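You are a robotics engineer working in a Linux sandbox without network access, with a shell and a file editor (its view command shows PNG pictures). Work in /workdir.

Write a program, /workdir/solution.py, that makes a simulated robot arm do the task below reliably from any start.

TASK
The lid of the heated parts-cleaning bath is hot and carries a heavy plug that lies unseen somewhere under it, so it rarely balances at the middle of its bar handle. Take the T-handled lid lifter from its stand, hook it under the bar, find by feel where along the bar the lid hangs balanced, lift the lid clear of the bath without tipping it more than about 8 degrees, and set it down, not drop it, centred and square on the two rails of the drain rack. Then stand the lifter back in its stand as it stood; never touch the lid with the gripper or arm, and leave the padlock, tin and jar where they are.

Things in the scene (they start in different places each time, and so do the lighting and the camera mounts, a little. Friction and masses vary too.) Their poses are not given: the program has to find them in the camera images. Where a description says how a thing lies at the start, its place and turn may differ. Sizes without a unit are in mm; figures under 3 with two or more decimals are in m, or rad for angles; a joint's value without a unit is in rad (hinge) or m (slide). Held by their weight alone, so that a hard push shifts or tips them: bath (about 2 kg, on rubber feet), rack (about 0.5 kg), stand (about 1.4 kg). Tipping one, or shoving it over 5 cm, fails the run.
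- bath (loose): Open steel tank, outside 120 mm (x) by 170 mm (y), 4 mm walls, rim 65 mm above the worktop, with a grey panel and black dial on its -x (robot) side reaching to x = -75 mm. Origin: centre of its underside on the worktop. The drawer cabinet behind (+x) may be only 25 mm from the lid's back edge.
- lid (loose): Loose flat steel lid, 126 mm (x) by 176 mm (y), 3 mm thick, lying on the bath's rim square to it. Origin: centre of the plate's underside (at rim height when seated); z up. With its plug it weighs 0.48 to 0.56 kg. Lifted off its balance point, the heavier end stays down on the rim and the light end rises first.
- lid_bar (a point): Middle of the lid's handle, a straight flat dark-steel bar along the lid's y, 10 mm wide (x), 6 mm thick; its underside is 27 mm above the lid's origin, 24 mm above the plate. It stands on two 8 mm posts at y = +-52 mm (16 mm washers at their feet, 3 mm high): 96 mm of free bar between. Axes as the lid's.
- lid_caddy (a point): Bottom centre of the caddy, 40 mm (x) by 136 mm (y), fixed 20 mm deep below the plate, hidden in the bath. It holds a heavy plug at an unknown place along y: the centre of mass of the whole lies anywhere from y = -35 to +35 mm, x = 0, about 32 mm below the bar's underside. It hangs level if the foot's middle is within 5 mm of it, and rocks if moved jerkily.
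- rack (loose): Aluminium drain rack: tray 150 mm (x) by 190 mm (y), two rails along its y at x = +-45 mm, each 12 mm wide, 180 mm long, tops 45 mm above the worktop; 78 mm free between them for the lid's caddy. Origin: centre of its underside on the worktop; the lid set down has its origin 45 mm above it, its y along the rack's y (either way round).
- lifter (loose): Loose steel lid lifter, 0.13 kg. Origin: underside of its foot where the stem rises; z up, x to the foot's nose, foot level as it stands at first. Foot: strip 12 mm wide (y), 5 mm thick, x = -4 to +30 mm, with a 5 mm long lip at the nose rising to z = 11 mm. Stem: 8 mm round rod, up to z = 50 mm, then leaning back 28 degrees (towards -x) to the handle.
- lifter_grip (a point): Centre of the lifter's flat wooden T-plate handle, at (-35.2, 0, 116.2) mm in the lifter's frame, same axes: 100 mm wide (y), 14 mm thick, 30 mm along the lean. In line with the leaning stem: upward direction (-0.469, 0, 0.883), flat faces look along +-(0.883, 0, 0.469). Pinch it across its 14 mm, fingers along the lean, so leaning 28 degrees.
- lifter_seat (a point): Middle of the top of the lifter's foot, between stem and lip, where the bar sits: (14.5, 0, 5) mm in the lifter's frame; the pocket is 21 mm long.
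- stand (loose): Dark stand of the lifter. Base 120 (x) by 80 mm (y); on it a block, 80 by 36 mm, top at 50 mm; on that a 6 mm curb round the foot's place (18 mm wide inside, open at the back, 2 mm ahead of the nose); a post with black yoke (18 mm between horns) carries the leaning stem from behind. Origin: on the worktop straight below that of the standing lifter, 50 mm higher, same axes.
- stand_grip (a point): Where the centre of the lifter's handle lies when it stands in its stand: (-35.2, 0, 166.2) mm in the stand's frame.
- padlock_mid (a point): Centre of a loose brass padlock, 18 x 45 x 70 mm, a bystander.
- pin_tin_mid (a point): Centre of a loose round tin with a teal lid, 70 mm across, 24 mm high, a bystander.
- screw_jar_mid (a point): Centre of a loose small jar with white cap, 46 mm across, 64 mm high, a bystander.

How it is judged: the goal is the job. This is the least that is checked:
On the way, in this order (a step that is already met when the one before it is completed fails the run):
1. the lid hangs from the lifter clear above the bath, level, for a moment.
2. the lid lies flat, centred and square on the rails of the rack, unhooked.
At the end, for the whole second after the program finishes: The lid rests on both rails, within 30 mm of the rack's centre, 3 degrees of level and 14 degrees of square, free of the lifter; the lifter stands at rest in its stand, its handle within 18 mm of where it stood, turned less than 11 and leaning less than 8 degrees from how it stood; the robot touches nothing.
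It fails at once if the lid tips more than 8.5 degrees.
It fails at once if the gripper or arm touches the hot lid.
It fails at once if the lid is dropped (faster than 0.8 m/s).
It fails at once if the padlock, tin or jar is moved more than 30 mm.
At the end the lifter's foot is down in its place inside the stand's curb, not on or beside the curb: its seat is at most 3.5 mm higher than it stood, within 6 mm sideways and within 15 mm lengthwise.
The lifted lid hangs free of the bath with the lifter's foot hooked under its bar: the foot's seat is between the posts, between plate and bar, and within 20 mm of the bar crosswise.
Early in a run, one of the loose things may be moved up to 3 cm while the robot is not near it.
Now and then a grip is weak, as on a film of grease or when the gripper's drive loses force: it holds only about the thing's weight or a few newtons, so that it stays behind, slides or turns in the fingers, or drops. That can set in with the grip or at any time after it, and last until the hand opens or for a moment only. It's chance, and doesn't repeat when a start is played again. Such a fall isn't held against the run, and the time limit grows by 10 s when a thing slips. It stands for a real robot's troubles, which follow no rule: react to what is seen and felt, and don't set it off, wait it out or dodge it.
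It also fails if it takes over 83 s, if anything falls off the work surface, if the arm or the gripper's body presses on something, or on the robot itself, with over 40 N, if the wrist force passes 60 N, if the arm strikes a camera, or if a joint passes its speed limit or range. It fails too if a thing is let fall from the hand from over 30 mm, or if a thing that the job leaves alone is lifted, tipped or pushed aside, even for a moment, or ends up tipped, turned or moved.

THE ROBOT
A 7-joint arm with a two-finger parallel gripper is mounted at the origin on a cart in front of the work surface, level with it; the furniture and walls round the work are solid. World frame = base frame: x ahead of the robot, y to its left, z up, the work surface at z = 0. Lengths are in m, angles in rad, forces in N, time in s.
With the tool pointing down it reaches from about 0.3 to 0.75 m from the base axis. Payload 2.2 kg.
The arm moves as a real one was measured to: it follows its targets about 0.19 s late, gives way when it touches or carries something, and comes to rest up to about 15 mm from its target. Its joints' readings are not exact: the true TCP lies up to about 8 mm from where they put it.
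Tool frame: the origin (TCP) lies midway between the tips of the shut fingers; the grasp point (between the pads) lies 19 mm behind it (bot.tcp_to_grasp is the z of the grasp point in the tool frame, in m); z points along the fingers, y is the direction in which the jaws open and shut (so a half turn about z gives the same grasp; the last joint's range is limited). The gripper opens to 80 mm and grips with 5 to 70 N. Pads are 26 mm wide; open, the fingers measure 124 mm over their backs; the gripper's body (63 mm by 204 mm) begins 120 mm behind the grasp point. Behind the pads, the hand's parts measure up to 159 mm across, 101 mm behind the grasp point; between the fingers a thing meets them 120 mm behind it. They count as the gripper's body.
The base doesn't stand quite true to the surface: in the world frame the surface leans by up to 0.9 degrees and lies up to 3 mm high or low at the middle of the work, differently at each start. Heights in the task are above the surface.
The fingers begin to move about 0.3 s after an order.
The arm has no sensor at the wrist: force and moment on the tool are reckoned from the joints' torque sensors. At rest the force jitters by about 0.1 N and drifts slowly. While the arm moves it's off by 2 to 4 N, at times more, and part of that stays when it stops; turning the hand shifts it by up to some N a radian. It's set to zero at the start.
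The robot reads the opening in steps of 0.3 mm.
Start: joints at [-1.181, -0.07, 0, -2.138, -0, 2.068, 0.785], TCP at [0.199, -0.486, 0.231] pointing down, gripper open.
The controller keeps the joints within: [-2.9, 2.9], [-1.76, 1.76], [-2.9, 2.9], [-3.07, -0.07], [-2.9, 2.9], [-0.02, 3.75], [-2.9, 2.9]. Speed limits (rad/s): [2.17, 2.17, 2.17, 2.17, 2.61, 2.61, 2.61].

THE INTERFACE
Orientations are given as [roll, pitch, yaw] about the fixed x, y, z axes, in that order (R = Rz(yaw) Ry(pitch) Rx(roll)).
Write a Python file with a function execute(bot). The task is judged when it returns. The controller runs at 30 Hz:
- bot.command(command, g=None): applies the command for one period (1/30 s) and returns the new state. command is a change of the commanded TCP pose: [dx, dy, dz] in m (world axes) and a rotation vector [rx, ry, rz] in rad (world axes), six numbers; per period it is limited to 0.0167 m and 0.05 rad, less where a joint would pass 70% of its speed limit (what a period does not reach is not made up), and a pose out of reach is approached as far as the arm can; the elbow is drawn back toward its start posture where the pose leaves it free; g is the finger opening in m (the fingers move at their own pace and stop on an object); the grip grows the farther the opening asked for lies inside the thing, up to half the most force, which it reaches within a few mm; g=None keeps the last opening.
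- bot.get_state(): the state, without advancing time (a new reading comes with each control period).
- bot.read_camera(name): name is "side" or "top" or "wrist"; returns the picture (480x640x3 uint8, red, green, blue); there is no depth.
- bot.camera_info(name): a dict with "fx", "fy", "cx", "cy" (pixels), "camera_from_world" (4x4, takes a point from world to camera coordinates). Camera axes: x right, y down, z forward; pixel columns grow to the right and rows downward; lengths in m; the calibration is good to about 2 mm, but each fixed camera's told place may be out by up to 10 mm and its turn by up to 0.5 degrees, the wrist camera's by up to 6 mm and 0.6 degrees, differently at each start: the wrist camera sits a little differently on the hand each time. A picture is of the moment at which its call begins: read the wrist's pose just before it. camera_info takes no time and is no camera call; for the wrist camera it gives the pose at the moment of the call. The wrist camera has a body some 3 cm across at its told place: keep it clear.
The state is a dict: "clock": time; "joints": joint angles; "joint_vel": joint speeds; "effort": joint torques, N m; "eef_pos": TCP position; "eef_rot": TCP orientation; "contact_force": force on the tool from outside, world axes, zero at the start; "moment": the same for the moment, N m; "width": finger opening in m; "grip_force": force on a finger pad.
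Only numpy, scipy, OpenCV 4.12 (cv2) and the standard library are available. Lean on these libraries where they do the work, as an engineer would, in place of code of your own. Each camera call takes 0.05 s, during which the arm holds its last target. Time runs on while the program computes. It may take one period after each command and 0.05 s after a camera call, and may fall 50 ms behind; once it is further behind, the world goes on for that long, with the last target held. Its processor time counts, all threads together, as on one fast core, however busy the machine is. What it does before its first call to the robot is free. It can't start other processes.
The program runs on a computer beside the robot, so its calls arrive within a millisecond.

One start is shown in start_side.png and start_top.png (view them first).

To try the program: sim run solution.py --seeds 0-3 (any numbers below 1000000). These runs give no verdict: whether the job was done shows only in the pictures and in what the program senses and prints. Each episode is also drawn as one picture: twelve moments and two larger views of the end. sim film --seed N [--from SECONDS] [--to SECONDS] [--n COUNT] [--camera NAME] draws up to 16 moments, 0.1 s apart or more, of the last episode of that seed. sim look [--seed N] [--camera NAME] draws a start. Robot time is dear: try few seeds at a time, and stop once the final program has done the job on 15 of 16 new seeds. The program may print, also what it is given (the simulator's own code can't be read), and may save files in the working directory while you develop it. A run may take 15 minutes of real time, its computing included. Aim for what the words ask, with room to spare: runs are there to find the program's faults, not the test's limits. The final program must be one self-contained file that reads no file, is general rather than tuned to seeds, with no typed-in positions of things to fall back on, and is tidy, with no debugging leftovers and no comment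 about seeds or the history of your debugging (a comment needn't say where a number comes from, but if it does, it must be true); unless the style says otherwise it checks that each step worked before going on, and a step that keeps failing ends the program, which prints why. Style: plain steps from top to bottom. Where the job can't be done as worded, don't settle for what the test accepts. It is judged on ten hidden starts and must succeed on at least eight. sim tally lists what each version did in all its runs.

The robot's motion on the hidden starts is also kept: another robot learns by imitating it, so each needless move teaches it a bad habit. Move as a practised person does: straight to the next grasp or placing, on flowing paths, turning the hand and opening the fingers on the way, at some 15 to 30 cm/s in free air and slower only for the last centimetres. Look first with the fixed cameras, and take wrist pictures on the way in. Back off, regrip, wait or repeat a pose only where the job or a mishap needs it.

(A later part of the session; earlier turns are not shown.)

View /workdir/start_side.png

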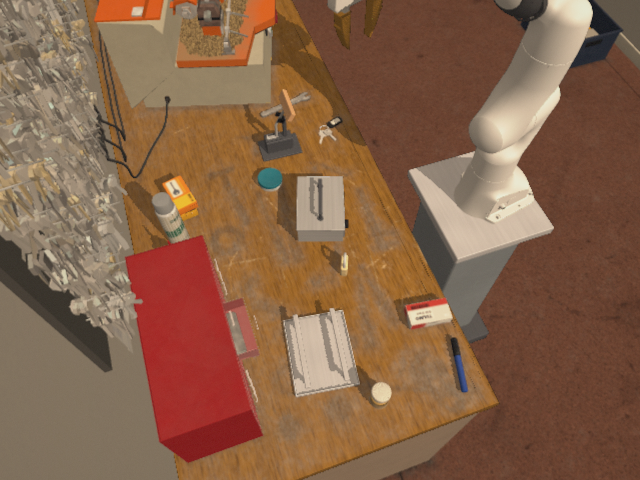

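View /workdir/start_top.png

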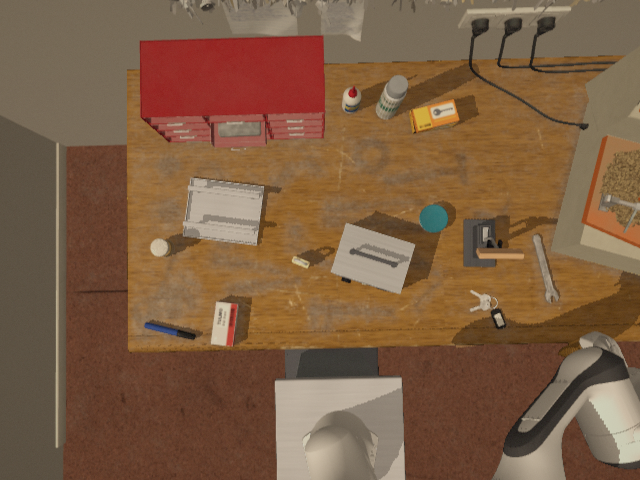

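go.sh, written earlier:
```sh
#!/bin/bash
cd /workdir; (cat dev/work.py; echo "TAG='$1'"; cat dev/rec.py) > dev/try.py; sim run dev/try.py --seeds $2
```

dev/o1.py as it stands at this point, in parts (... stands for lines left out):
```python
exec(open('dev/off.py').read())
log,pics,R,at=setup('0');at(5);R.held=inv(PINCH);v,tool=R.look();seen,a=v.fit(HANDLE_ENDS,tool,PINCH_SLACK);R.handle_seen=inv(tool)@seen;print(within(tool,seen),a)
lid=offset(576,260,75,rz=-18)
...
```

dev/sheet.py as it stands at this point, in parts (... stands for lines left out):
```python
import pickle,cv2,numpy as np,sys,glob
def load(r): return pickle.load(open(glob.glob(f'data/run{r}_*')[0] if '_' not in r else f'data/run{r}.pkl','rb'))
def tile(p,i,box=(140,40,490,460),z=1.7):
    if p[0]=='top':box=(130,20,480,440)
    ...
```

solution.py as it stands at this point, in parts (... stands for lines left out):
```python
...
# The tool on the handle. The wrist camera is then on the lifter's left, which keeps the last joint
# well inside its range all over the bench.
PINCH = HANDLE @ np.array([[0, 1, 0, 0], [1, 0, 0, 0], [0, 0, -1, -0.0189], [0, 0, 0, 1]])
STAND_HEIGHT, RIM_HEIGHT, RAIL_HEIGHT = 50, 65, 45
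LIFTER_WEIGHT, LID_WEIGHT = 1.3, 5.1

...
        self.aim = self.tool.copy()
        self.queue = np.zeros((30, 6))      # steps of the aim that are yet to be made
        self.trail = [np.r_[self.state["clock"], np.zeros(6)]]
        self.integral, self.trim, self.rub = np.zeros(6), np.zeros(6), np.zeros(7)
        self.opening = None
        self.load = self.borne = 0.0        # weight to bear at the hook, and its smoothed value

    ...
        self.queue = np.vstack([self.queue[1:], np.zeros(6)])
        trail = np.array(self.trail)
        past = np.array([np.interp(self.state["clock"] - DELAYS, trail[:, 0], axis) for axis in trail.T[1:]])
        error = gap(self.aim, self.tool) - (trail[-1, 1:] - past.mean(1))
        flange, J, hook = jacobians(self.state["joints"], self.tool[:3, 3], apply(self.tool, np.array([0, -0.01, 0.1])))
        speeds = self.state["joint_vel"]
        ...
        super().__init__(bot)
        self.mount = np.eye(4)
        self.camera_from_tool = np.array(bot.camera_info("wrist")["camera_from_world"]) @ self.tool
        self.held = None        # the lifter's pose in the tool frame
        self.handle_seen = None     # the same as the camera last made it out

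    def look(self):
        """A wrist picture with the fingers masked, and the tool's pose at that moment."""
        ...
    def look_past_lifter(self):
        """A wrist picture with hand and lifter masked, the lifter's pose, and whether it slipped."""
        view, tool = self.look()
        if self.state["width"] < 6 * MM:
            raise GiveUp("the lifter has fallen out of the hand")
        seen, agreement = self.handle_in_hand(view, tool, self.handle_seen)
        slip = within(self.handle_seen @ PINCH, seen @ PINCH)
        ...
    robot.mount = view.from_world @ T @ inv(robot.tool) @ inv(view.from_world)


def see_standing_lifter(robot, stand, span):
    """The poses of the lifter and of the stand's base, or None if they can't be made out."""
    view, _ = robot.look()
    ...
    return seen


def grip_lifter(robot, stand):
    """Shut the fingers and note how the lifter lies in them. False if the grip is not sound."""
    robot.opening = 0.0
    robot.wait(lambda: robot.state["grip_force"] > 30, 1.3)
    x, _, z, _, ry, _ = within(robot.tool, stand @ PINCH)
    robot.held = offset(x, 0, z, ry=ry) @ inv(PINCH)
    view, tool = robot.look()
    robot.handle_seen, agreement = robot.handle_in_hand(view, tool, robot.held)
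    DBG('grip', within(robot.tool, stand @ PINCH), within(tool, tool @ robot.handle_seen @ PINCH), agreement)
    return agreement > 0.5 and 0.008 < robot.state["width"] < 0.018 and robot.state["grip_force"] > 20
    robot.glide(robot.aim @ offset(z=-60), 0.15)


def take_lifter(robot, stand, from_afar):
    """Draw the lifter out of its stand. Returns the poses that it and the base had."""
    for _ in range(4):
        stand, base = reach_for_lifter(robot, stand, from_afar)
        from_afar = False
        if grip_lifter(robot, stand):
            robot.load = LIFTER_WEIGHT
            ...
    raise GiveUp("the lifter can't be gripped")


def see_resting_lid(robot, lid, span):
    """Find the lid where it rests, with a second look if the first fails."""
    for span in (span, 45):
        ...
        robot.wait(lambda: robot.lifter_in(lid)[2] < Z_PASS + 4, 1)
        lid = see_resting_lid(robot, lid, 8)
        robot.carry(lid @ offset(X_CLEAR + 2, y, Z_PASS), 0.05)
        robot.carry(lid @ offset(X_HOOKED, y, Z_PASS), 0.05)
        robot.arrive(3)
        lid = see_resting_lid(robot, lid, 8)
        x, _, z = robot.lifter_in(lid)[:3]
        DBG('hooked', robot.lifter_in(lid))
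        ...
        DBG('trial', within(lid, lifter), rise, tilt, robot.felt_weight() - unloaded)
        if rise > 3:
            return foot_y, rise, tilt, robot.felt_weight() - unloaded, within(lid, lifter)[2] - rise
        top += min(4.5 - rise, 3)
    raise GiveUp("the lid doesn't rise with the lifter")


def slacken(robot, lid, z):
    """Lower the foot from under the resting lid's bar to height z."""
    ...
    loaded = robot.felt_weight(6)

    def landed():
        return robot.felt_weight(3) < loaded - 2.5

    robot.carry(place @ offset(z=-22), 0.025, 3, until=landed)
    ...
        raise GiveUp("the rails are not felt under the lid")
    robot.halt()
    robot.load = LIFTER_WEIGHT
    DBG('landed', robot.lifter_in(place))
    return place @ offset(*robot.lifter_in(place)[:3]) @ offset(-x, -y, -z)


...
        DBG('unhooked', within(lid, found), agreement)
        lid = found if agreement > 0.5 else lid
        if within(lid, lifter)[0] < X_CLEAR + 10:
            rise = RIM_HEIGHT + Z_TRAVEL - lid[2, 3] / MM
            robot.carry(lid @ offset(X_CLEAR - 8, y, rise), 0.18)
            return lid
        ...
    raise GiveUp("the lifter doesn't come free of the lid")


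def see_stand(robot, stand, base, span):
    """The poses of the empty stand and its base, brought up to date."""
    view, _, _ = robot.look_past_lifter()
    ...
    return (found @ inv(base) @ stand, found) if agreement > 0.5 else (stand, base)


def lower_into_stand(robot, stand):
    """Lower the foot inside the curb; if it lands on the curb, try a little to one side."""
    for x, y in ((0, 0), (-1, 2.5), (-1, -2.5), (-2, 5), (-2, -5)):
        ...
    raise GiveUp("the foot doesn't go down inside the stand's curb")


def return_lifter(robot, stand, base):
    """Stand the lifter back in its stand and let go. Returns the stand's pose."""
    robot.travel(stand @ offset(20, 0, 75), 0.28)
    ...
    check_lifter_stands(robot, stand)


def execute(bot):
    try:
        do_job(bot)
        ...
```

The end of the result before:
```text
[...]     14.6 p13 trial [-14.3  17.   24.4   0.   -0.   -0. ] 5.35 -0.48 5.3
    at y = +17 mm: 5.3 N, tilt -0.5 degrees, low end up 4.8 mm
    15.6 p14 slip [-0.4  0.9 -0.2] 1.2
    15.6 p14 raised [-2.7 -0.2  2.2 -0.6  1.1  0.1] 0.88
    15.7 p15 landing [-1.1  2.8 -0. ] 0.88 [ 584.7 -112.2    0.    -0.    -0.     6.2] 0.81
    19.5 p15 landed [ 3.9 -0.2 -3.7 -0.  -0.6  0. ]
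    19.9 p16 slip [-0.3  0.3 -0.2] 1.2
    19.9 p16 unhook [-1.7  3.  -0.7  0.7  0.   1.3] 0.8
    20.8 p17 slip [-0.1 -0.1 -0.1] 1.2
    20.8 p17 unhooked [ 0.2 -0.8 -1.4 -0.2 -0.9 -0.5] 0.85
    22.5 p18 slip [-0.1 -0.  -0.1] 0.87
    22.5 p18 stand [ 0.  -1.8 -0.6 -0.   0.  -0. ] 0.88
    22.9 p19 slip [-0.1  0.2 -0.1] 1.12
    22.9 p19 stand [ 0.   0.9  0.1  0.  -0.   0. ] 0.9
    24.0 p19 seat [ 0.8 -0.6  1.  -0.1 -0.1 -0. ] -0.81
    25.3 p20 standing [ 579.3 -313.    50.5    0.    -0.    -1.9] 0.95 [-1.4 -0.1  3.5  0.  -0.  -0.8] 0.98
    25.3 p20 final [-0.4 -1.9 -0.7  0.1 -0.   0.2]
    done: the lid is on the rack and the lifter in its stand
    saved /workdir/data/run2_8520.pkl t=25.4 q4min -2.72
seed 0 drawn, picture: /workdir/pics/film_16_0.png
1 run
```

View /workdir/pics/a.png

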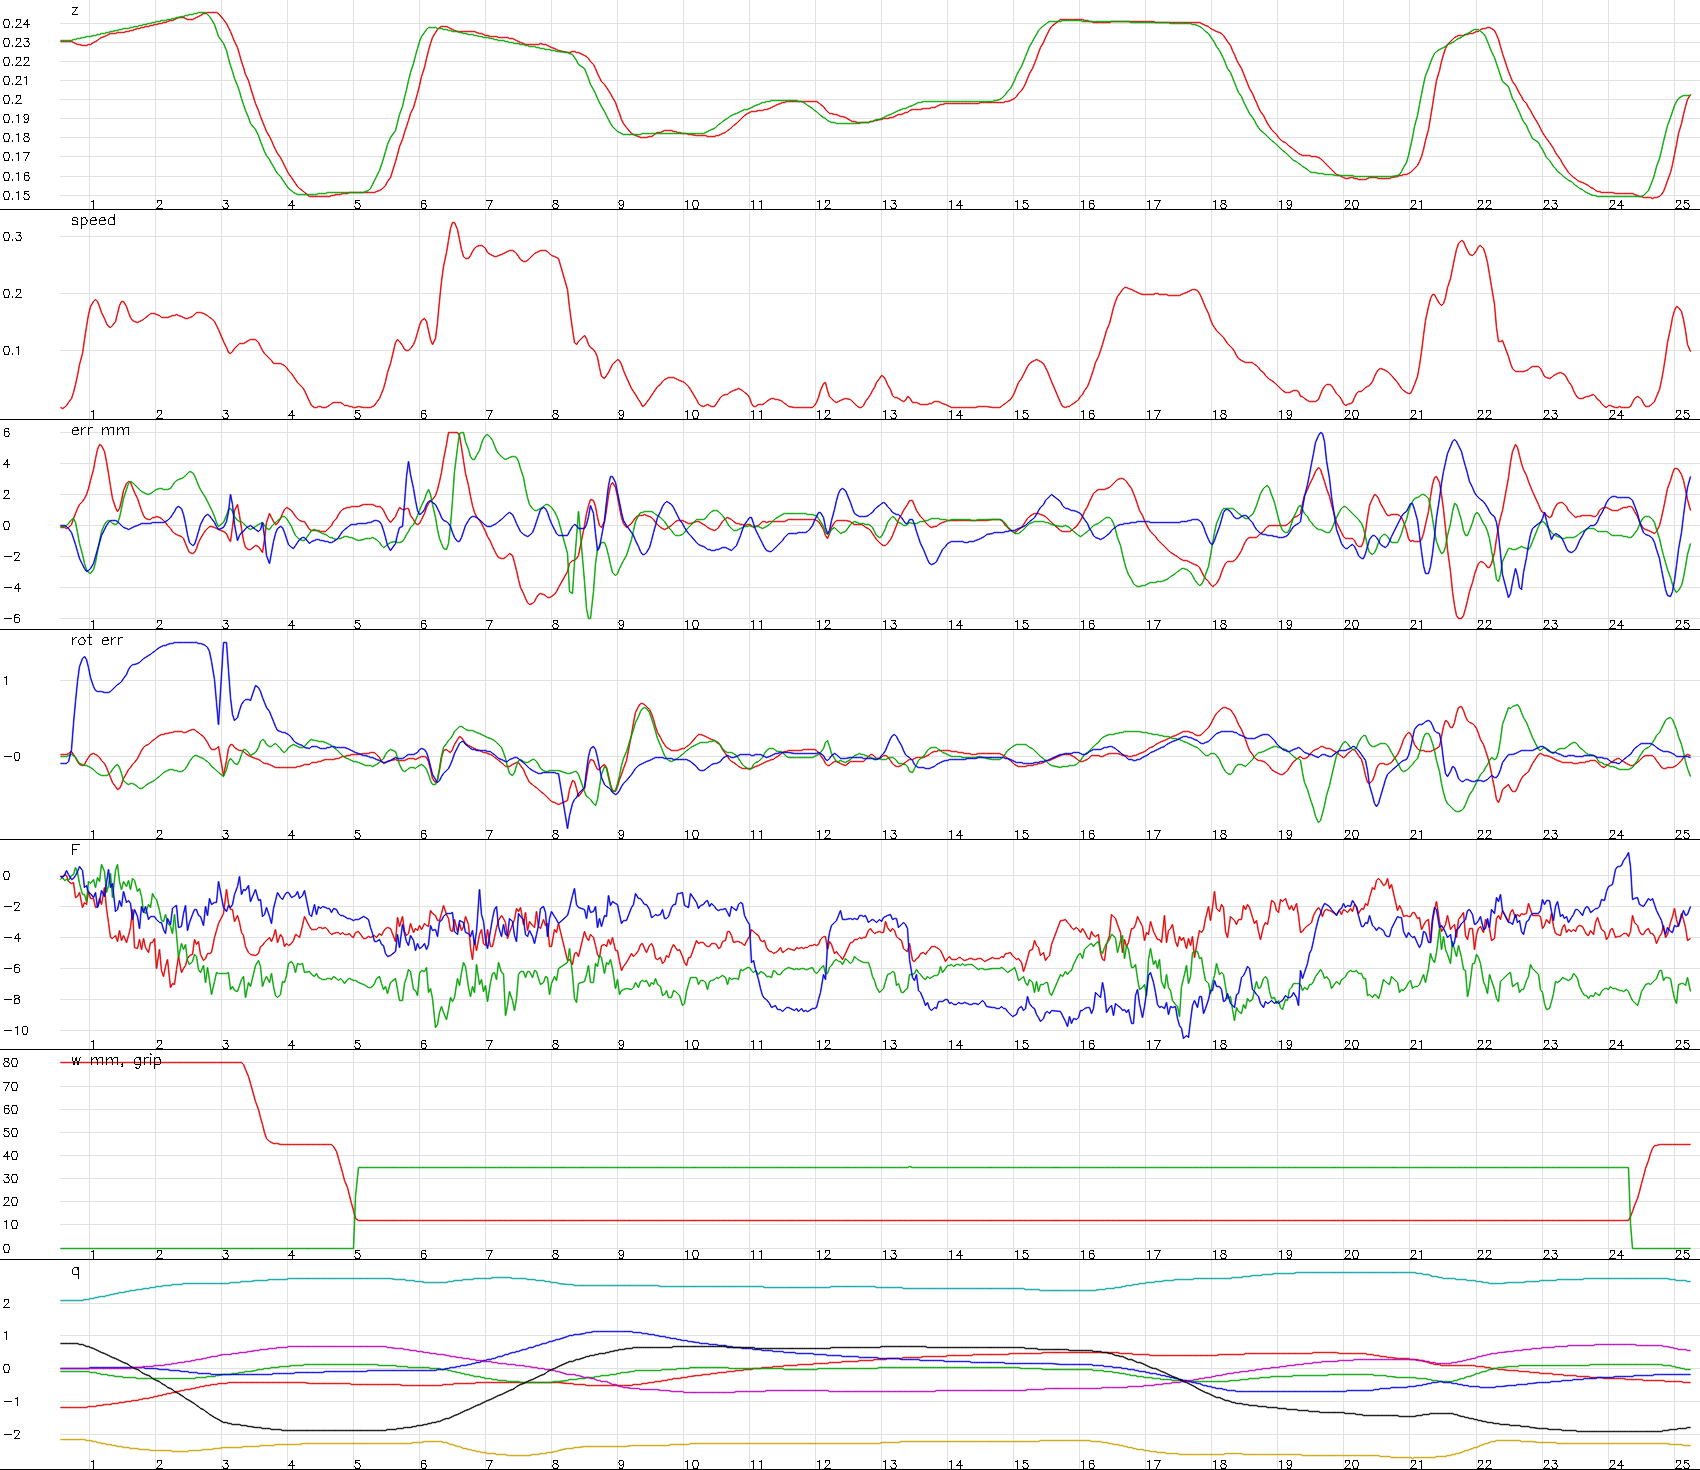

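```bash
cd /workdir; python3 dev/sheet.py 2:11,14,15,16,17,19
```

View /workdir/pics/film_16_0.png

View /workdir/pics/b.png

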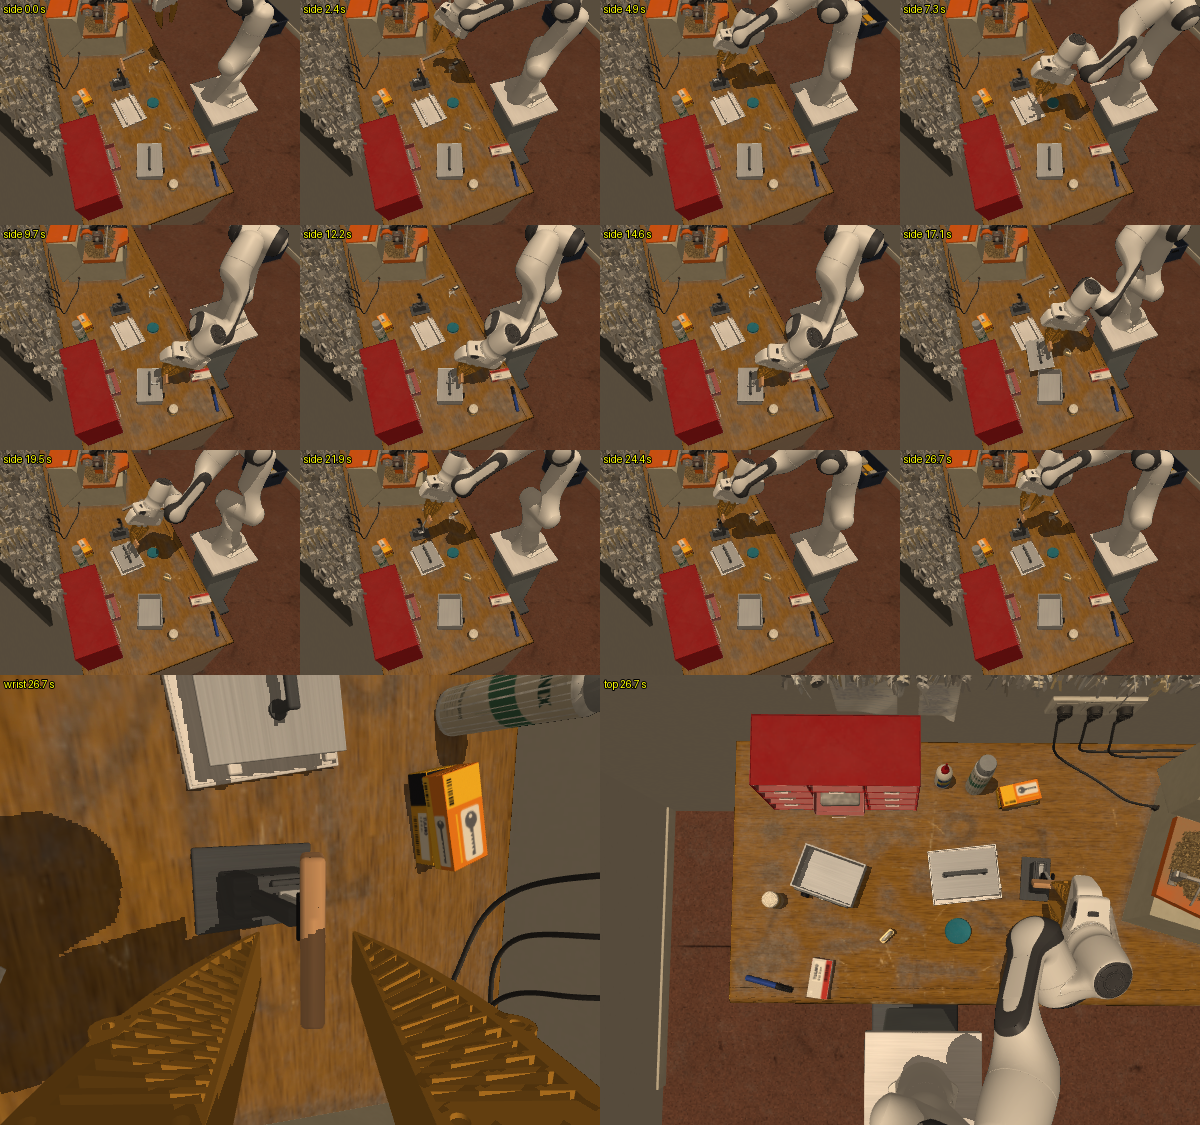

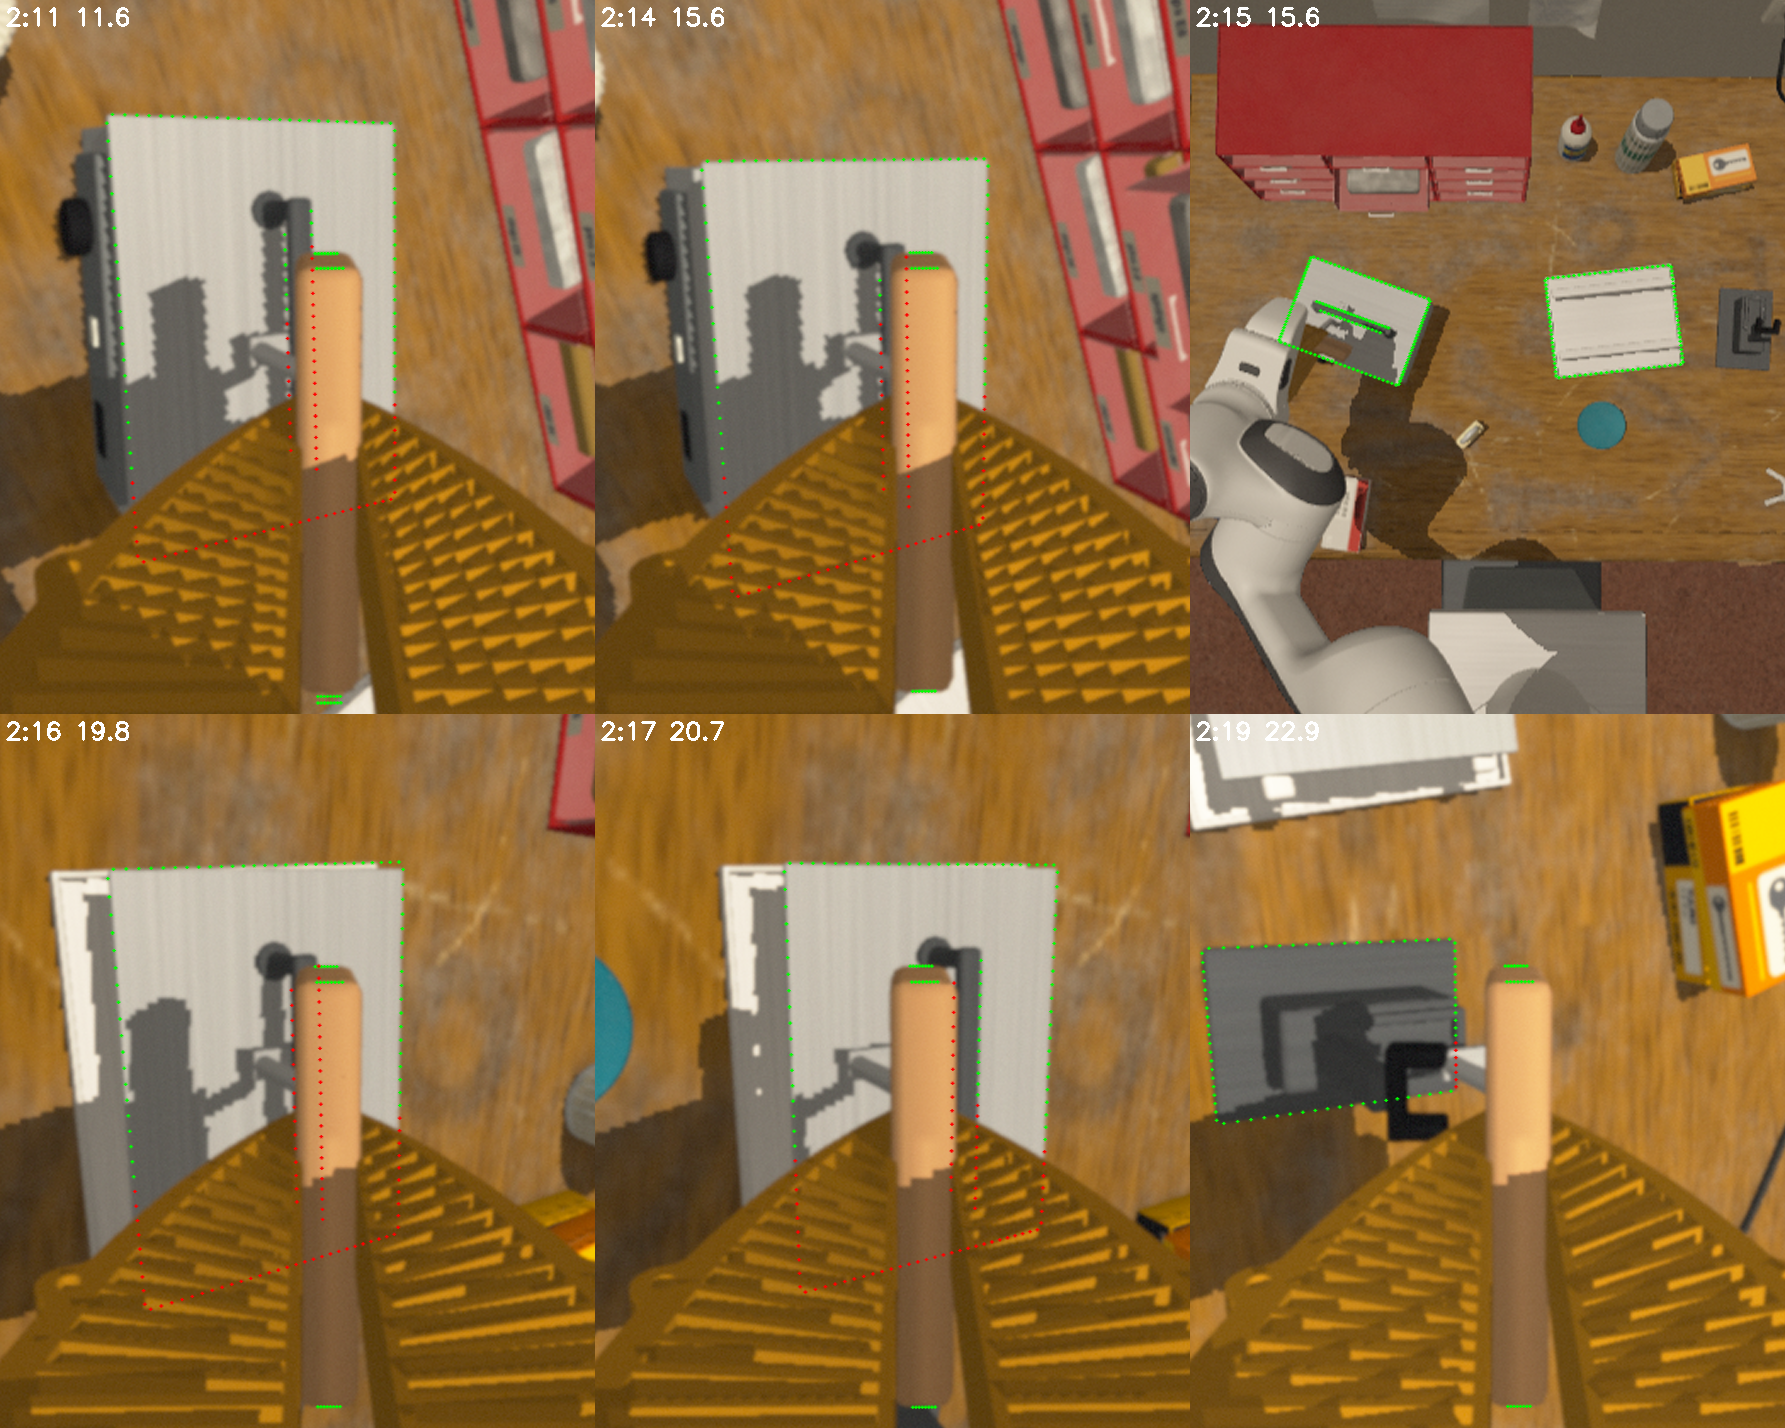

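```bash
cd /workdir; python3 - <<'E'
exec(open('dev/ed.py').read())
# slip: slide only outward; "unmoved" may also rest on brightness
rep('''        for handicap, ranges in ((0, dict(z=(26, 0.5))), (0.2, dict(x=(8, 1), z=(20, 1), ry=(16, 2)))):
            if support < 0.95 - handicap:
                T, agreement = view.fit(HANDLE_ENDS, view.search(HANDLE_ENDS, before, **ranges), PINCH_SLACK)
''','''        for handicap, ranges in ((0, dict(z=(13, 0.5))), (0.2, dict(x=(8, 1), z=(14, 1), ry=(16, 2)))):
            if support < 0.95 - handicap:
                T = view.search(HANDLE_ENDS, before @ offset(z=13), **ranges)
                T, agreement = view.fit(HANDLE_ENDS, T, PINCH_SLACK)
''')
rep('''(0, 0, 15), 8, BEECH, contrast, inv(PINCH) @ HANDLE)
                         for y, z, contrast in ((-50, 15, HUE), (50, -15, HUE), (50, 15, BRIGHT))])''','''(0, 0, 15), 8, BEECH, contrast, inv(PINCH) @ HANDLE)
                         for y, z, contrast in ((-50, 15, ANY), (50, -15, ANY), (50, 15, BRIGHT))])''')
rep("        self.integral, self.trim, self.rub = np.zeros(6), np.zeros(6), np.zeros(7)\n","        self.error, self.integral, self.trim, self.rub = np.zeros(6), np.zeros(6), np.zeros(6), np.zeros(7)\n")
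rep("        error = gap(self.aim, self.tool) -","        self.error = error = gap(self.aim, self.tool) -")
between("def see_standing_lifter","def grip_lifter",'''class Stand:
    """The stand: the pose of its base, and how the lifter first stood on that."""

    def __init__(self, base):
        self.base = base
        self.seat = None

    @property
    def home(self):
        return self.base if self.seat is None else self.base @ self.seat


def see_standing_lifter(robot, stand, guess, span):
    """The pose of the lifter in its stand, with a second look if the first fails."""
    for span in (span, 45):
        view, _ = robot.look()
        lifter = guess
        if span > 10:
            lifter = view.search(np.vstack([HANDLE_EDGES, BASE_EDGES]), guess, x=(span, 2), y=(span, 3), rz=(3, 3))
        lifter, agreement = view.locate(HANDLE_EDGES, lifter, 10, height_slack=10)
        view.hide(lifter, LIFTER_HULLS[0])
        base, base_agreement = view.locate(BASE_EDGES, lifter, 12, height_slack=10)
        DBG('standing', within(np.eye(4), lifter), agreement, within(lifter, base), base_agreement)
        if agreement > 0.5 and base_agreement > 0.4:
            stand.base = base
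            return lifter
        robot.arrive()
    raise GiveUp("the lifter is not to be seen in its stand")


def reach_for_lifter(robot, stand):
    """Bring the open fingers round the handle, looking on the way in. Returns the lifter's pose."""
    lifter = see_standing_lifter(robot, stand, stand.home, 45)
    robot.opening = 0.045
    robot.glide(lifter @ PINCH @ offset(z=-25), 0.12)
    lifter = see_standing_lifter(robot, stand, lifter, 10)
    robot.glide(lifter @ PINCH, 0.06)
    robot.arrive(2)
    lifter = see_standing_lifter(robot, stand, lifter, 10)
    robot.glide(lifter @ PINCH, 0.03)
    if stand.seat is None:
        stand.seat = inv(stand.base) @ lifter
    return lifter


''')
rep("def grip_lifter(robot, stand):","def grip_lifter(robot, lifter):")
rep("within(robot.tool, stand @ PINCH)","within(robot.tool, lifter @ PINCH)",2)
between("def take_lifter","def see_resting_lid",'''def take_lifter(robot, stand):
    """Grip the lifter and draw it up out of its stand, forward of the yoke."""
    for _ in range(4):
        lifter = reach_for_lifter(robot, stand)
        if grip_lifter(robot, lifter):
            robot.load = LIFTER_WEIGHT
            robot.carry(lifter @ offset(z=30), 0.1)
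            robot.carry(lifter @ OVER_STAND, 0.15, until=lambda: robot.lifter_in(lifter)[2] > 8)
            if robot.has_lifter() and not robot.look_past_lifter()[2]:
                robot.carry(lifter @ OVER_STAND, 0.15)
                return
            robot.halt()
            robot.arrive()
            if robot.has_lifter():
                robot.look_past_lifter()
                lower_into_stand(robot, stand.home)
        print("the grip on the lifter is not sound; gripping again")
        let_go(robot)
    raise GiveUp("the lifter can't be gripped")


''')
rep('''        if self.state["width"] < 6 * MM:
            raise''','''        if not self.has_lifter():
            raise''')
rep("    def follow_slip(",'''    def has_lifter(self):
        return self.state["width"] > 6 * MM

    def follow_slip(''')
rep("STAND_HEIGHT, RIM","OVER_STAND = offset(24, 0, 88)      # from the standing lifter: the foot clear of the yoke\nSTAND_HEIGHT, RIM")
rep('''        top += min(4.5 - rise, 3)
    raise GiveUp("the lid doesn't rise with the lifter")''','''        top += min(4.5 - rise, 3)
    if raised is None:
        raise GiveUp("the raised lid is not to be made out")
    raise Slipped''')
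rep("return robot.felt_weight(3) < loaded - 2.5","return robot.felt_weight(3) < loaded - 2.5 or robot.error[2] < -5 * MM")
rep('''    DBG('landed', robot.lifter_in(place))
    return place @ offset(*robot.lifter_in(place)[:3]) @ offset(-x, -y, -z)''','''    DBG('landed', robot.lifter_in(place), robot.felt_weight(3) - loaded, robot.error[2] / MM)
    _, lifter, _ = robot.look_past_lifter()
    return landing @ offset(*within(place, lifter)[:3])''')
between("def see_stand(","def lower_into_stand",'''def see_empty_stand(robot, stand, span):
    view, _, _ = robot.look_past_lifter()
    base, agreement = view.locate(BASE_EDGES, stand.base, span, height_slack=3)
    DBG('stand', within(stand.base, base), agreement)
    if agreement > 0.5:
        stand.base = base


''')
i=s.index("def lower_into_stand");j=s.index("def return_lifter");s=s[:i]+s[i:j].replace("(robot, stand)","(robot, home)").replace("(stand)","(home)").replace("stand @","home @")+s[j:]
between("def return_lifter","def execute",'''def return_lifter(robot, stand):
    """Stand the lifter back in its stand and let go."""
    robot.travel(stand.home @ OVER_STAND, 0.28)
    robot.carry(stand.home @ offset(14, 0, 45), 0.1)
    see_empty_stand(robot, stand, 39)
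    robot.carry(stand.home @ offset(3, 0, 20), 0.07)
    see_empty_stand(robot, stand, 8)
    lower_into_stand(robot, stand.home)
    let_go(robot)


def check_lifter_stands(robot, stand):
    """See that the handle is where it first was; if not, seat the lifter afresh."""
    for reseatings_left in (2, 1, 0):
        robot.arrive(2)
        lifter = see_standing_lifter(robot, stand, stand.home, 20)
        error = within(stand.home @ HANDLE, lifter @ HANDLE)
        DBG('final', error)
        if np.abs(error[:2]).max() < 6 and error[2] < 4:
            return
        if reseatings_left:
            print("the lifter doesn't stand as it stood; seating it afresh")
            take_lifter(robot, stand)
            return_lifter(robot, stand)
    raise GiveUp("the lifter doesn't stand as it stood")


def do_job(bot):
    robot = Robot(bot)
    lid, rack, base = survey(View(bot, "top"))
    DBG('survey', within(np.eye(4), lid), within(np.eye(4), rack), within(np.eye(4), base))
    calibrate_wrist_camera(robot)
    stand, balance = Stand(base), Balance()

    robot.glide(stand.home @ PINCH @ offset(z=-110), 0.25)
    robot.glide(stand.home @ PINCH @ offset(z=-75), 0.15)
    for _ in range(3):
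        take_lifter(robot, stand)
        try:
            lid = hook_lid(robot, lid, balance.best_guess())
            lid = find_balance(robot, lid, balance)
            hanging = lift_clear(robot, lid)
            break
        except Slipped:
            print("the lifter has slipped; taking it back to its stand for a fresh grip")
            back_away(robot, lid)
            return_lifter(robot, stand)
    else:
        raise GiveUp("the lifter keeps slipping")

    landing = find_landing(robot, rack, lid, hanging)
    lid = set_down(robot, landing, hanging)
    unhook(robot, lid)
    return_lifter(robot, stand)
    check_lifter_stands(robot, stand)


''')
rep("def see_empty_stand",'''def back_away(robot, lid):
    """After a slip, get clear of the lid, whether the foot is under its bar or not."""
    robot.halt()
    x, y = robot.lifter_in(lid)[:2]
    if robot.hooked:
        unhook(robot, lid)
    else:
        robot.carry(lid @ offset(min(x, X_CLEAR - 8), y, Z_TRAVEL), 0.15)


def see_empty_stand''')
rep("        self.held = None        # the lifter's pose in the tool frame\n","        self.held = None        # the lifter's pose in the tool frame\n        self.hooked = False\n")
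rep('''        robot.carry(lid @ offset(X_HOOKED, y, Z_PASS), 0.05)
        robot.arrive(3)''','''        robot.carry(lid @ offset(X_HOOKED, y, Z_PASS), 0.05)
        robot.hooked = True
        robot.arrive(3)''')
rep('''            rise = RIM_HEIGHT''','''            robot.hooked = False
            rise = RIM_HEIGHT''')
save()
E
cat > dev/ev.py <<'E'
exec(open('dev/off.py').read())
def DBG(*a):pass
import os
for f in sorted(sum([glob.glob(f'data/run{r}_*') for r in sys.argv[1:]],[]),key=os.path.getmtime):
    log,pics=pickle.load(open(f,'rb'));b=B(pics);b.i=0;l0,r0,s0=survey(View(b,'top'))
    mids=[i for i,p in enumerate(pics[:-2]) if p[0]=='top' and i>0]
    if not mids: print(f,'no landing');continue
    b.i=mids[0];r,_=View(b,'top').locate(RACK_EDGES,r0,39)
    b.i=len(pics)-2;v=View(b,'top');T,a=v.locate(LID_EDGES,r@offset(z=45),20);r2,a2=v.fit(RACK_EDGES,r,(3,3,.1,.01,.01,2))
    print(f,'lid on rack',within(r,T)[[0,1,5]],round(a,2),'rack moved early',within(r0,r)[[0,1]],'t',round(log[-1][1]['clock'],1))
E
dev/go.sh 3 1-4 | grep -v 'slip \[.*\] \(1.\|0.[89]\)'; OPENBLAS_NUM_THREADS=1 python3 dev/ev.py 2 3
```

```text
seed 1: ran (27.92 s, 0.4 s of it while the program computed)
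  peaks (forces smoothed over 0.04 s; joint_speed as a share of its limit): {'wrist_N': 6.94, 'joint_speed': 0.52}
  printed:
    0.4 p0 survey [501.6  89.5  65.   -0.    0.   13.7] [578.2 310.5   0.    0.   -0.   -2.6] [ 564.9 -367.8   50.     0.     0.   -22.1]
    0.4 p1 mount [-2.3 -4.1 -1.4  0.2  0.1 -0.2] 0.97
    2.7 p2 standing [ 580.5 -386.5   51.9    0.     0.   -20.7] 0.93 [-3.6 -3.4  5.4 -0.  -0.  -0.7] 1.0
    3.3 p3 standing [ 581.2 -386.4   51.3    0.     0.   -20.7] 0.84 [-3.5 -2.7  5.5 -0.   0.  -0.7] 0.94
    4.1 p4 standing [ 580.2 -385.1   52.8    0.     0.   -20.8] 0.91 [-1.6 -3.2  1.7 -0.   0.  -0.6] 0.96
    4.9 p5 grip [ 0.6 -1.  -0.8  0.  -0.1 -0.1] [ 0.2 -0.  -0.1 -0.  -1.6  0. ] 1.0
    7.5 p7 lid [512.6  74.2  68.6  -0.9   0.1  14.7] 0.99
    7.9 p8 lid [513.7  75.7  70.1  -1.2   0.   14.4] 0.99
    8.6 p9 lid [513.9  77.3  70.2  -1.3  -0.   14.5] 0.98
    9.6 p10 lid [513.8  77.2  70.7  -1.3   0.   14.6] 1.0
    9.6 p10 hooked [-17.3   0.3   8.9   0.1  -0.1   0. ]
    10.9 p11 raised [ 0.1 -2.4  2.3 -3.5 -0.2 -0. ] 1.0
    10.9 p11 trial [-14.4   0.1  25.8  -0.    0.    0. ] 5.26 -3.5 3.6
    at y = +1 mm: 3.6 N, tilt -3.5 degrees, low end up 0.2 mm
    11.8 p12 lid [512.4  75.9  70.6  -1.3  -0.1  13.6] 0.99
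    14.4 p13 raised [-1.9  1.2 -0.6 -0.4 -0.2  0.1] 0.98
    14.4 p13 trial [-15.   25.6  24.4   0.    0.1   0. ] 2.23 -0.35 6.17
    14.9 p14 raised [-0.9  1.   2.1 -0.3 -0.2  0. ] 1.0
    14.9 p14 trial [-14.1  25.5  26.8  -0.   -0.1  -0. ] 4.99 -0.31 6.48
    at y = +24 mm: 6.5 N, tilt -0.3 degrees, low end up 4.7 mm
    15.9 p15 raised [-4.4  1.2  4.5  0.  -0.6  0. ] 0.85
    15.9 p16 landing [  9.9 -13.3   0.4] 0.82 [601.5 300.4   0.    0.   -0.   -2.7] 0.95
    18.9 p16 landed [ 3.6  1.3  1.9  0.1 -0.4 -0.1] -2.63 -3.94
    19.3 p18 unhook [ 2.4 -1.8 -3.3 -0.1  0.   0. ] 0.7
    20.2 p19 unhooked [ 0.9 12.2 -1.6  0.9 -0.2  0.9] 0.86
    23.7 p20 stand [-0.1 -1.7  1.  -0.   0.  -0.1] 0.93
    24.1 p21 stand [-0.1  0.8 -0.3 -0.   0.   0.1] 0.92
    25.1 p21 seat [-0.1 -0.4  1.  -0.1 -0.  -0. ] -0.19
    26.5 p22 standing [ 580.5 -385.4   52.6   -0.     0.   -20.7] 0.91 [-2.6 -3.9  3.7 -0.  -0.  -0.6] 0.96
    26.5 p22 final [-0.1  0.7 -2.2  0.   0.   0. ]
    done: the lid is on the rack and the lifter in its stand
    saved /workdir/data/run3_8595.pkl t=26.6 q4min -2.94
seed 2: ran (32.45 s, 0.35 s of it while the program computed)
  peaks (forces smoothed over 0.04 s; joint_speed as a share of its limit): {'wrist_N': 18.89, 'joint_speed': 0.54}
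  printed:
    0.3 p0 survey [615.2 324.1  65.    0.   -0.   -6.8] [ 541.9 -116.4    0.    -0.    -0.   -12.8] [ 530.1 -359.8   50.     0.     0.    -1. ]
    0.4 p1 mount [-4.1  1.   0.  -0.2  0.1  0.1] 1.0
    2.9 p2 standing [ 527.6 -368.1   45.7    0.     0.     0.3] 0.93 [-1.7 -1.   3.8 -0.  -0.  -0.2] 1.0
    3.4 p3 standing [ 528.  -367.8   45.2    0.     0.     0.2] 0.95 [-1.5 -0.6  4.  -0.  -0.  -0.2] 0.96
    4.2 p4 standing [ 524.9 -366.    51.5   -0.     0.     0.2] 0.93 [ 2.  -1.4 -2.3  0.  -0.  -0.3] 0.94
    5.3 p5 grip [ 0.4 -0.7 -0.   0.1  0.   0. ] [ 0.3  0.  -1.8  0.  -1.4 -0. ] 0.96
    7.5 p7 seat [ 0.5  0.1  0.8 -0.1 -0.1  0. ] -0.46
    the grip on the lifter is not sound; gripping again
    8.4 p8 standing [ 526.9 -366.9   46.    -0.     0.    -0.3] 0.96 [-0.4 -0.9  4.  -0.  -0.   0.3] 0.94
    8.9 p9 standing [ 526.7 -367.2   45.1   -0.     0.    -0.4] 0.91 [-0.8 -1.1  4.2 -0.  -0.   0.3] 0.96
    9.7 p10 standing [ 524.4 -366.1   50.5   -0.     0.    -0.3] 0.93 [ 2.5 -1.4 -1.  -0.  -0.   0.3] 0.92
    10.6 p11 grip [ 0.5 -1.   0.   0.2  0.1  0.1] [ 0.4  0.  -1.3  0.  -1.3 -0. ] 0.92
    12.7 p13 seat [ 0.1  0.2  0.8  0.  -0.   0. ] -0.46
    the grip on the lifter is not sound; gripping again
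    13.6 p14 standing [ 527.  -366.1   45.8   -0.     0.     0.1] 0.93 [-0.5 -1.8  4.3 -0.  -0.  -0.1] 0.94
    14.1 p15 standing [ 526.9 -366.4   44.8   -0.     0.     0. ] 0.91 [-1.  -1.8  4.4 -0.  -0.  -0.1] 0.96
    14.9 p16 standing [ 524.  -365.1   51.    -0.     0.     0. ] 0.88 [ 2.8 -2.4 -1.4 -0.  -0.  -0.1] 0.92
    15.9 p17 grip [-0.2 -1.5 -0.1  0.2  0.1  0.1] [-0.2  0.  -1.6  0.  -1.2 -0. ] 1.0
    18.0 p19 seat [ 0.1 -0.5  0.9  0.  -0.1 -0. ] -0.48
    the grip on the lifter is not sound; gripping again
    19.0 p20 standing [ 527.  -367.2   45.8   -0.     0.    -0.5] 0.93 [-0.6 -0.8  4.3 -0.  -0.   0.5] 0.94
    19.5 p21 standing [ 526.9 -367.3   44.8   -0.     0.    -0.5] 0.95 [-0.9 -1.1  4.2 -0.  -0.   0.5] 0.96
    20.3 p22 standing [ 524.6 -366.    50.2   -0.     0.    -0.6] 0.89 [ 2.3 -1.5 -0.8 -0.  -0.   0.5] 0.92
    21.3 p23 grip [ 0.4 -1.2  0.   0.2  0.1  0.1] [ 0.3  0.  -1.2  0.  -1.  -0. ] 0.96
    22.5 p25 slip [ 0.2 21.1 -0. ] 0.79
    23.6 p25 seat [-0.9 -1.4 10.  -0.2 -0.2 -0. ] -6.23
    the foot has landed on the curb; lowering it again
    24.9 p25 seat [ 0.2  1.7  9.2 -0.1 -0.4 -0.1] -6.18
    the foot has landed on the curb; lowering it again
    27.1 p25 seat [ 0.1 -6.3  8.5 -0.2 -0.4 -0.3] -6.42
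    the foot has landed on the curb; lowering it again
    28.7 p25 seat [-0.5  5.1  8.2 -0.1 -0.3 -0.1] -6.36
    the foot has landed on the curb; lowering it again
    31.0 p25 seat [-0.7 -8.6  7.7 -0.2 -0.3 -0.3] -6.68
    the foot has landed on the curb; lowering it again
    stopped: the foot doesn't go down inside the stand's curb
    saved /workdir/data/run3_5893.pkl t=31.1 q4min -2.48
seed 3: ran (28.45 s, 0.47 s of it while the program computed)
  peaks (forces smoothed over 0.04 s; joint_speed as a share of its limit): {'wrist_N': 6.73, 'joint_speed': 0.53}
  printed:
    0.5 p0 survey [630.5 -78.1  65.   -0.   -0.  -21.6] [539.2 201.3   0.    0.   -0.   -9.6] [ 597.5 -348.    50.     0.    -0.   -18.5]
    0.5 p1 mount [ 0.1  0.1 -2.7  0.2 -0.2 -0.1] 1.0
    2.8 p2 standing [ 601.2 -344.5   44.8   -0.    -0.   -17. ] 0.95 [-1.   1.   7.  -0.  -0.  -0.7] 1.0
    3.3 p3 standing [ 600.2 -341.3   49.    -0.    -0.   -17.1] 0.96 [ 1.3 -1.   2.9 -0.  -0.  -0.6] 0.98
    4.0 p4 standing [ 600.1 -340.7   49.8   -0.    -0.   -17. ] 0.95 [ 1.6 -0.4  4.5  0.  -0.  -0.5] 0.91
    4.8 p5 grip [ 0.8 -1.1 -0.3  0.1  0.1  0.1] [ 0.7  0.  -0.2  0.  -0.8  0. ] 1.0
    6.7 p7 lid [634.5 -71.4  68.2  -0.2  -1.6 -20.5] 0.96
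    7.0 p8 lid [635.3 -69.9  70.1  -0.4  -1.5 -20.6] 0.81
    7.7 p9 lid [636.1 -68.5  69.5  -0.4  -1.5 -20.5] 0.89
    8.7 p10 lid [635.4 -69.   70.   -0.3  -1.6 -20.5] 0.99
    8.7 p10 hooked [-16.    1.3   8.9   0.    0.    0. ]
    10.1 p11 raised [ 0.  -1.4  3.2 -4.  -0.2 -0.3] 0.88
    10.1 p11 trial [-14.4   0.4  26.1  -0.   -0.1   0. ] 6.13 -4.02 2.12
    at y = +0 mm: 2.1 N, tilt -4.0 degrees, low end up 0.2 mm
    10.8 p12 lid [633.3 -70.8  69.8  -0.2  -1.7 -21.3] 1.0
    13.4 p13 raised [-2.4  1.3 -0.8 -0.1 -0.2 -0. ] 0.97
    13.4 p13 trial [-14.5  27.5  23.8   0.1   0.   -0.1] 2.19 -0.07 5.47
    13.9 p14 raised [-2.6  1.3  1.4 -0.3 -0.3  0.1] 0.94
    13.9 p14 trial [-14.8  26.2  26.2  -0.1   0.    0. ] 4.3 -0.32 5.1
    at y = +25 mm: 5.1 N, tilt -0.3 degrees, low end up 4.0 mm
    14.9 p15 raised [-2.2  1.7 -0.  -0.2 -0.2  0.1] 0.75
    15.0 p16 landing [ 7.7 10.   0.1] 0.76 [560.1 193.1   0.    0.   -0.   -9.7] 1.0
    18.1 p16 landed [ 1.7  0.9 -2.3  0.1 -0.2  0. ] -3.02 -1.47
    18.7 p18 unhook [-0.3  7.1  3.3  0.7  0.   1. ] 0.73
    20.0 p19 unhooked [ 0.9  0.  -3.3  0.7 -1.6  0.1] 0.7
    23.0 p20 stand [ 0.  -1.4  0.   0.  -0.   0. ] 0.97
    23.5 p21 stand [ 0.1  0.6 -1.1  0.  -0.  -0.3] 0.92
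    25.2 p21 seat [ 2.1 -0.8  1.5 -0.1 -0.3  0. ] -5.5
    27.1 p22 standing [ 599.4 -342.4   49.1    0.    -0.   -17.4] 0.98 [ 1.8  0.5  3.2 -0.  -0.  -0.2] 0.96
    27.1 p22 final [ 0.4 -0.8  1.3 -0.1 -0.  -0.3]
    done: the lid is on the rack and the lifter in its stand
    saved /workdir/data/run3_2155.pkl t=27.1 q4min -2.65
seed 4: ran (27.11 s, 0.38 s of it while the program computed)
  peaks (forces smoothed over 0.04 s; joint_speed as a share of its limit): {'wrist_N': 6.97, 'joint_speed': 0.46}
  printed:
    0.4 p0 survey [521.1 361.4  65.   -0.    0.  -12.2] [566.3  60.7   0.    0.   -0.   -9.8] [ 672.9 -135.6   50.     0.     0.    -1.6]
    0.5 p1 mount [ 1.5  0.1  3.8  0.1 -0.  -0.3] 1.0
    3.0 p2 standing [ 691.8 -139.3   53.3    0.     0.     1. ] 0.7 [-2.1 -3.5  2.9 -0.  -0.  -0.9] 1.0
    3.5 p3 standing [ 692.4 -138.8   53.5    0.     0.     0.9] 0.89 [-2.3 -3.2  3.4 -0.  -0.  -0.8] 0.96
    4.3 p4 standing [ 691.8 -138.4   54.4    0.     0.     0.9] 0.93 [-1.9 -2.8  4.3 -0.  -0.  -0.7] 0.95
    5.1 p5 grip [ 0.6 -0.8 -0.7  0.  -0.   0.1] [ 0.5  0.  -0.1 -0.  -1.9 -0. ] 1.0
    8.0 p7 lid [531.1 361.8  71.   -0.3  -0.3 -10.5] 0.96
    8.4 p8 lid [532.1 362.8  72.6  -0.5  -0.3 -10.6] 1.0
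    9.0 p9 lid [532.1 363.7  72.8  -0.4  -0.2 -10.6] 0.99
    10.0 p10 lid [532.1 363.2  72.6  -0.4  -0.3 -10.6] 1.0
    10.0 p10 hooked [-17.1   0.4   9.3  -0.1   0.1  -0.1]
    12.0 p11 raised [-1.1 -1.6  1.8 -2.9  0.3 -0.2] 1.0
    12.0 p11 trial [-14.4   0.4  25.8  -0.    0.   -0. ] 4.76 -2.91 4.19
    at y = +1 mm: 4.2 N, tilt -2.9 degrees, low end up 0.5 mm
    12.9 p12 lid [529.4 361.7  72.2  -0.3  -0.4 -11.5] 1.0
    14.4 p13 raised [-2.2  0.8  0.6  2.1 -0.2  0.2] 1.0
    14.4 p13 trial [-14.1  22.   25.    0.1  -0.   -0.1] 4.41 2.14 5.06
    at y = +22 mm: 5.1 N, tilt +2.1 degrees, low end up 0.4 mm
    15.2 p14 lid [524.9 361.7  76.3  -0.5  -0.3 -10.7] 0.99
    16.5 p15 raised [-1.   2.1 -0.1  3.7 -0.1  0.3] 1.0
    16.5 p15 trial [-14.5  12.8  24.7   0.   -0.1   0. ] 3.63 3.68 4.41
    at y = +12 mm: 4.4 N, tilt +3.7 degrees, low end up -2.6 mm
    17.1 p16 lid [517.9 362.4  86.2  -0.5  -0.3 -10.5] 0.94
    18.4 p17 raised [ 1.7 -0.5  2.3  1.8  0.1 -0.2] 0.95
    18.4 p17 trial [-13.3   9.9  25.6   0.1  -0.2  -0. ] 5.64 1.8 0.32
    at y = +11 mm: 0.3 N, tilt +1.8 degrees, low end up 2.6 mm
    19.0 p18 lid [513.2 362.8  92.7  -0.4  -0.4 -10.7] 0.89
    20.1 p19 raised [ 2.1 -0.7  1.   1.3  0.1  0.1] 0.9
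    20.1 p19 trial [-12.7   4.8  24.1   0.2  -0.4   0. ] 4.14 1.27 1.18
    at y = +6 mm: 1.2 N, tilt +1.3 degrees, low end up 2.1 mm
    21.1 p20 raised [ 2.9 -2.9 -0.3  1.5  0.1  0.1] 0.88
    21.2 p21 landing [12.4  6.   0.3] 0.84 [584.1  52.    0.    0.   -0.   -9.8] 1.0
    stopped: the rails are not felt under the lid
    saved /workdir/data/run3_6595.pkl t=25.8 q4min -2.57
seed 1 drawn, picture: /workdir/pics/film_20_1.png
seed 2 drawn, picture: /workdir/pics/film_20_2.png
seed 3 drawn, picture: /workdir/pics/film_20_3.png
seed 4 drawn, picture: /workdir/pics/film_20_4.png
4 run
data/run2_8520.pkl lid on rack [-0.4 -0.2 -0.8] 0.57 rack moved early [  0.8 -17.3] t 25.2
data/run3_8595.pkl lid on rack [  3.6 -12.   -0.8] 0.66 rack moved early [23.7 -9. ] t 26.4
data/run3_2155.pkl lid on rack [ 2.8 -1.3 -1. ] 0.59 rack moved early [22.  -4.6] t 27.0
data/run3_6595.pkl lid on rack [6.4 3.4 0. ] 0.55 rack moved early [19.  -5.6] t 25.7
data/run3_5893.pkl no landing
```

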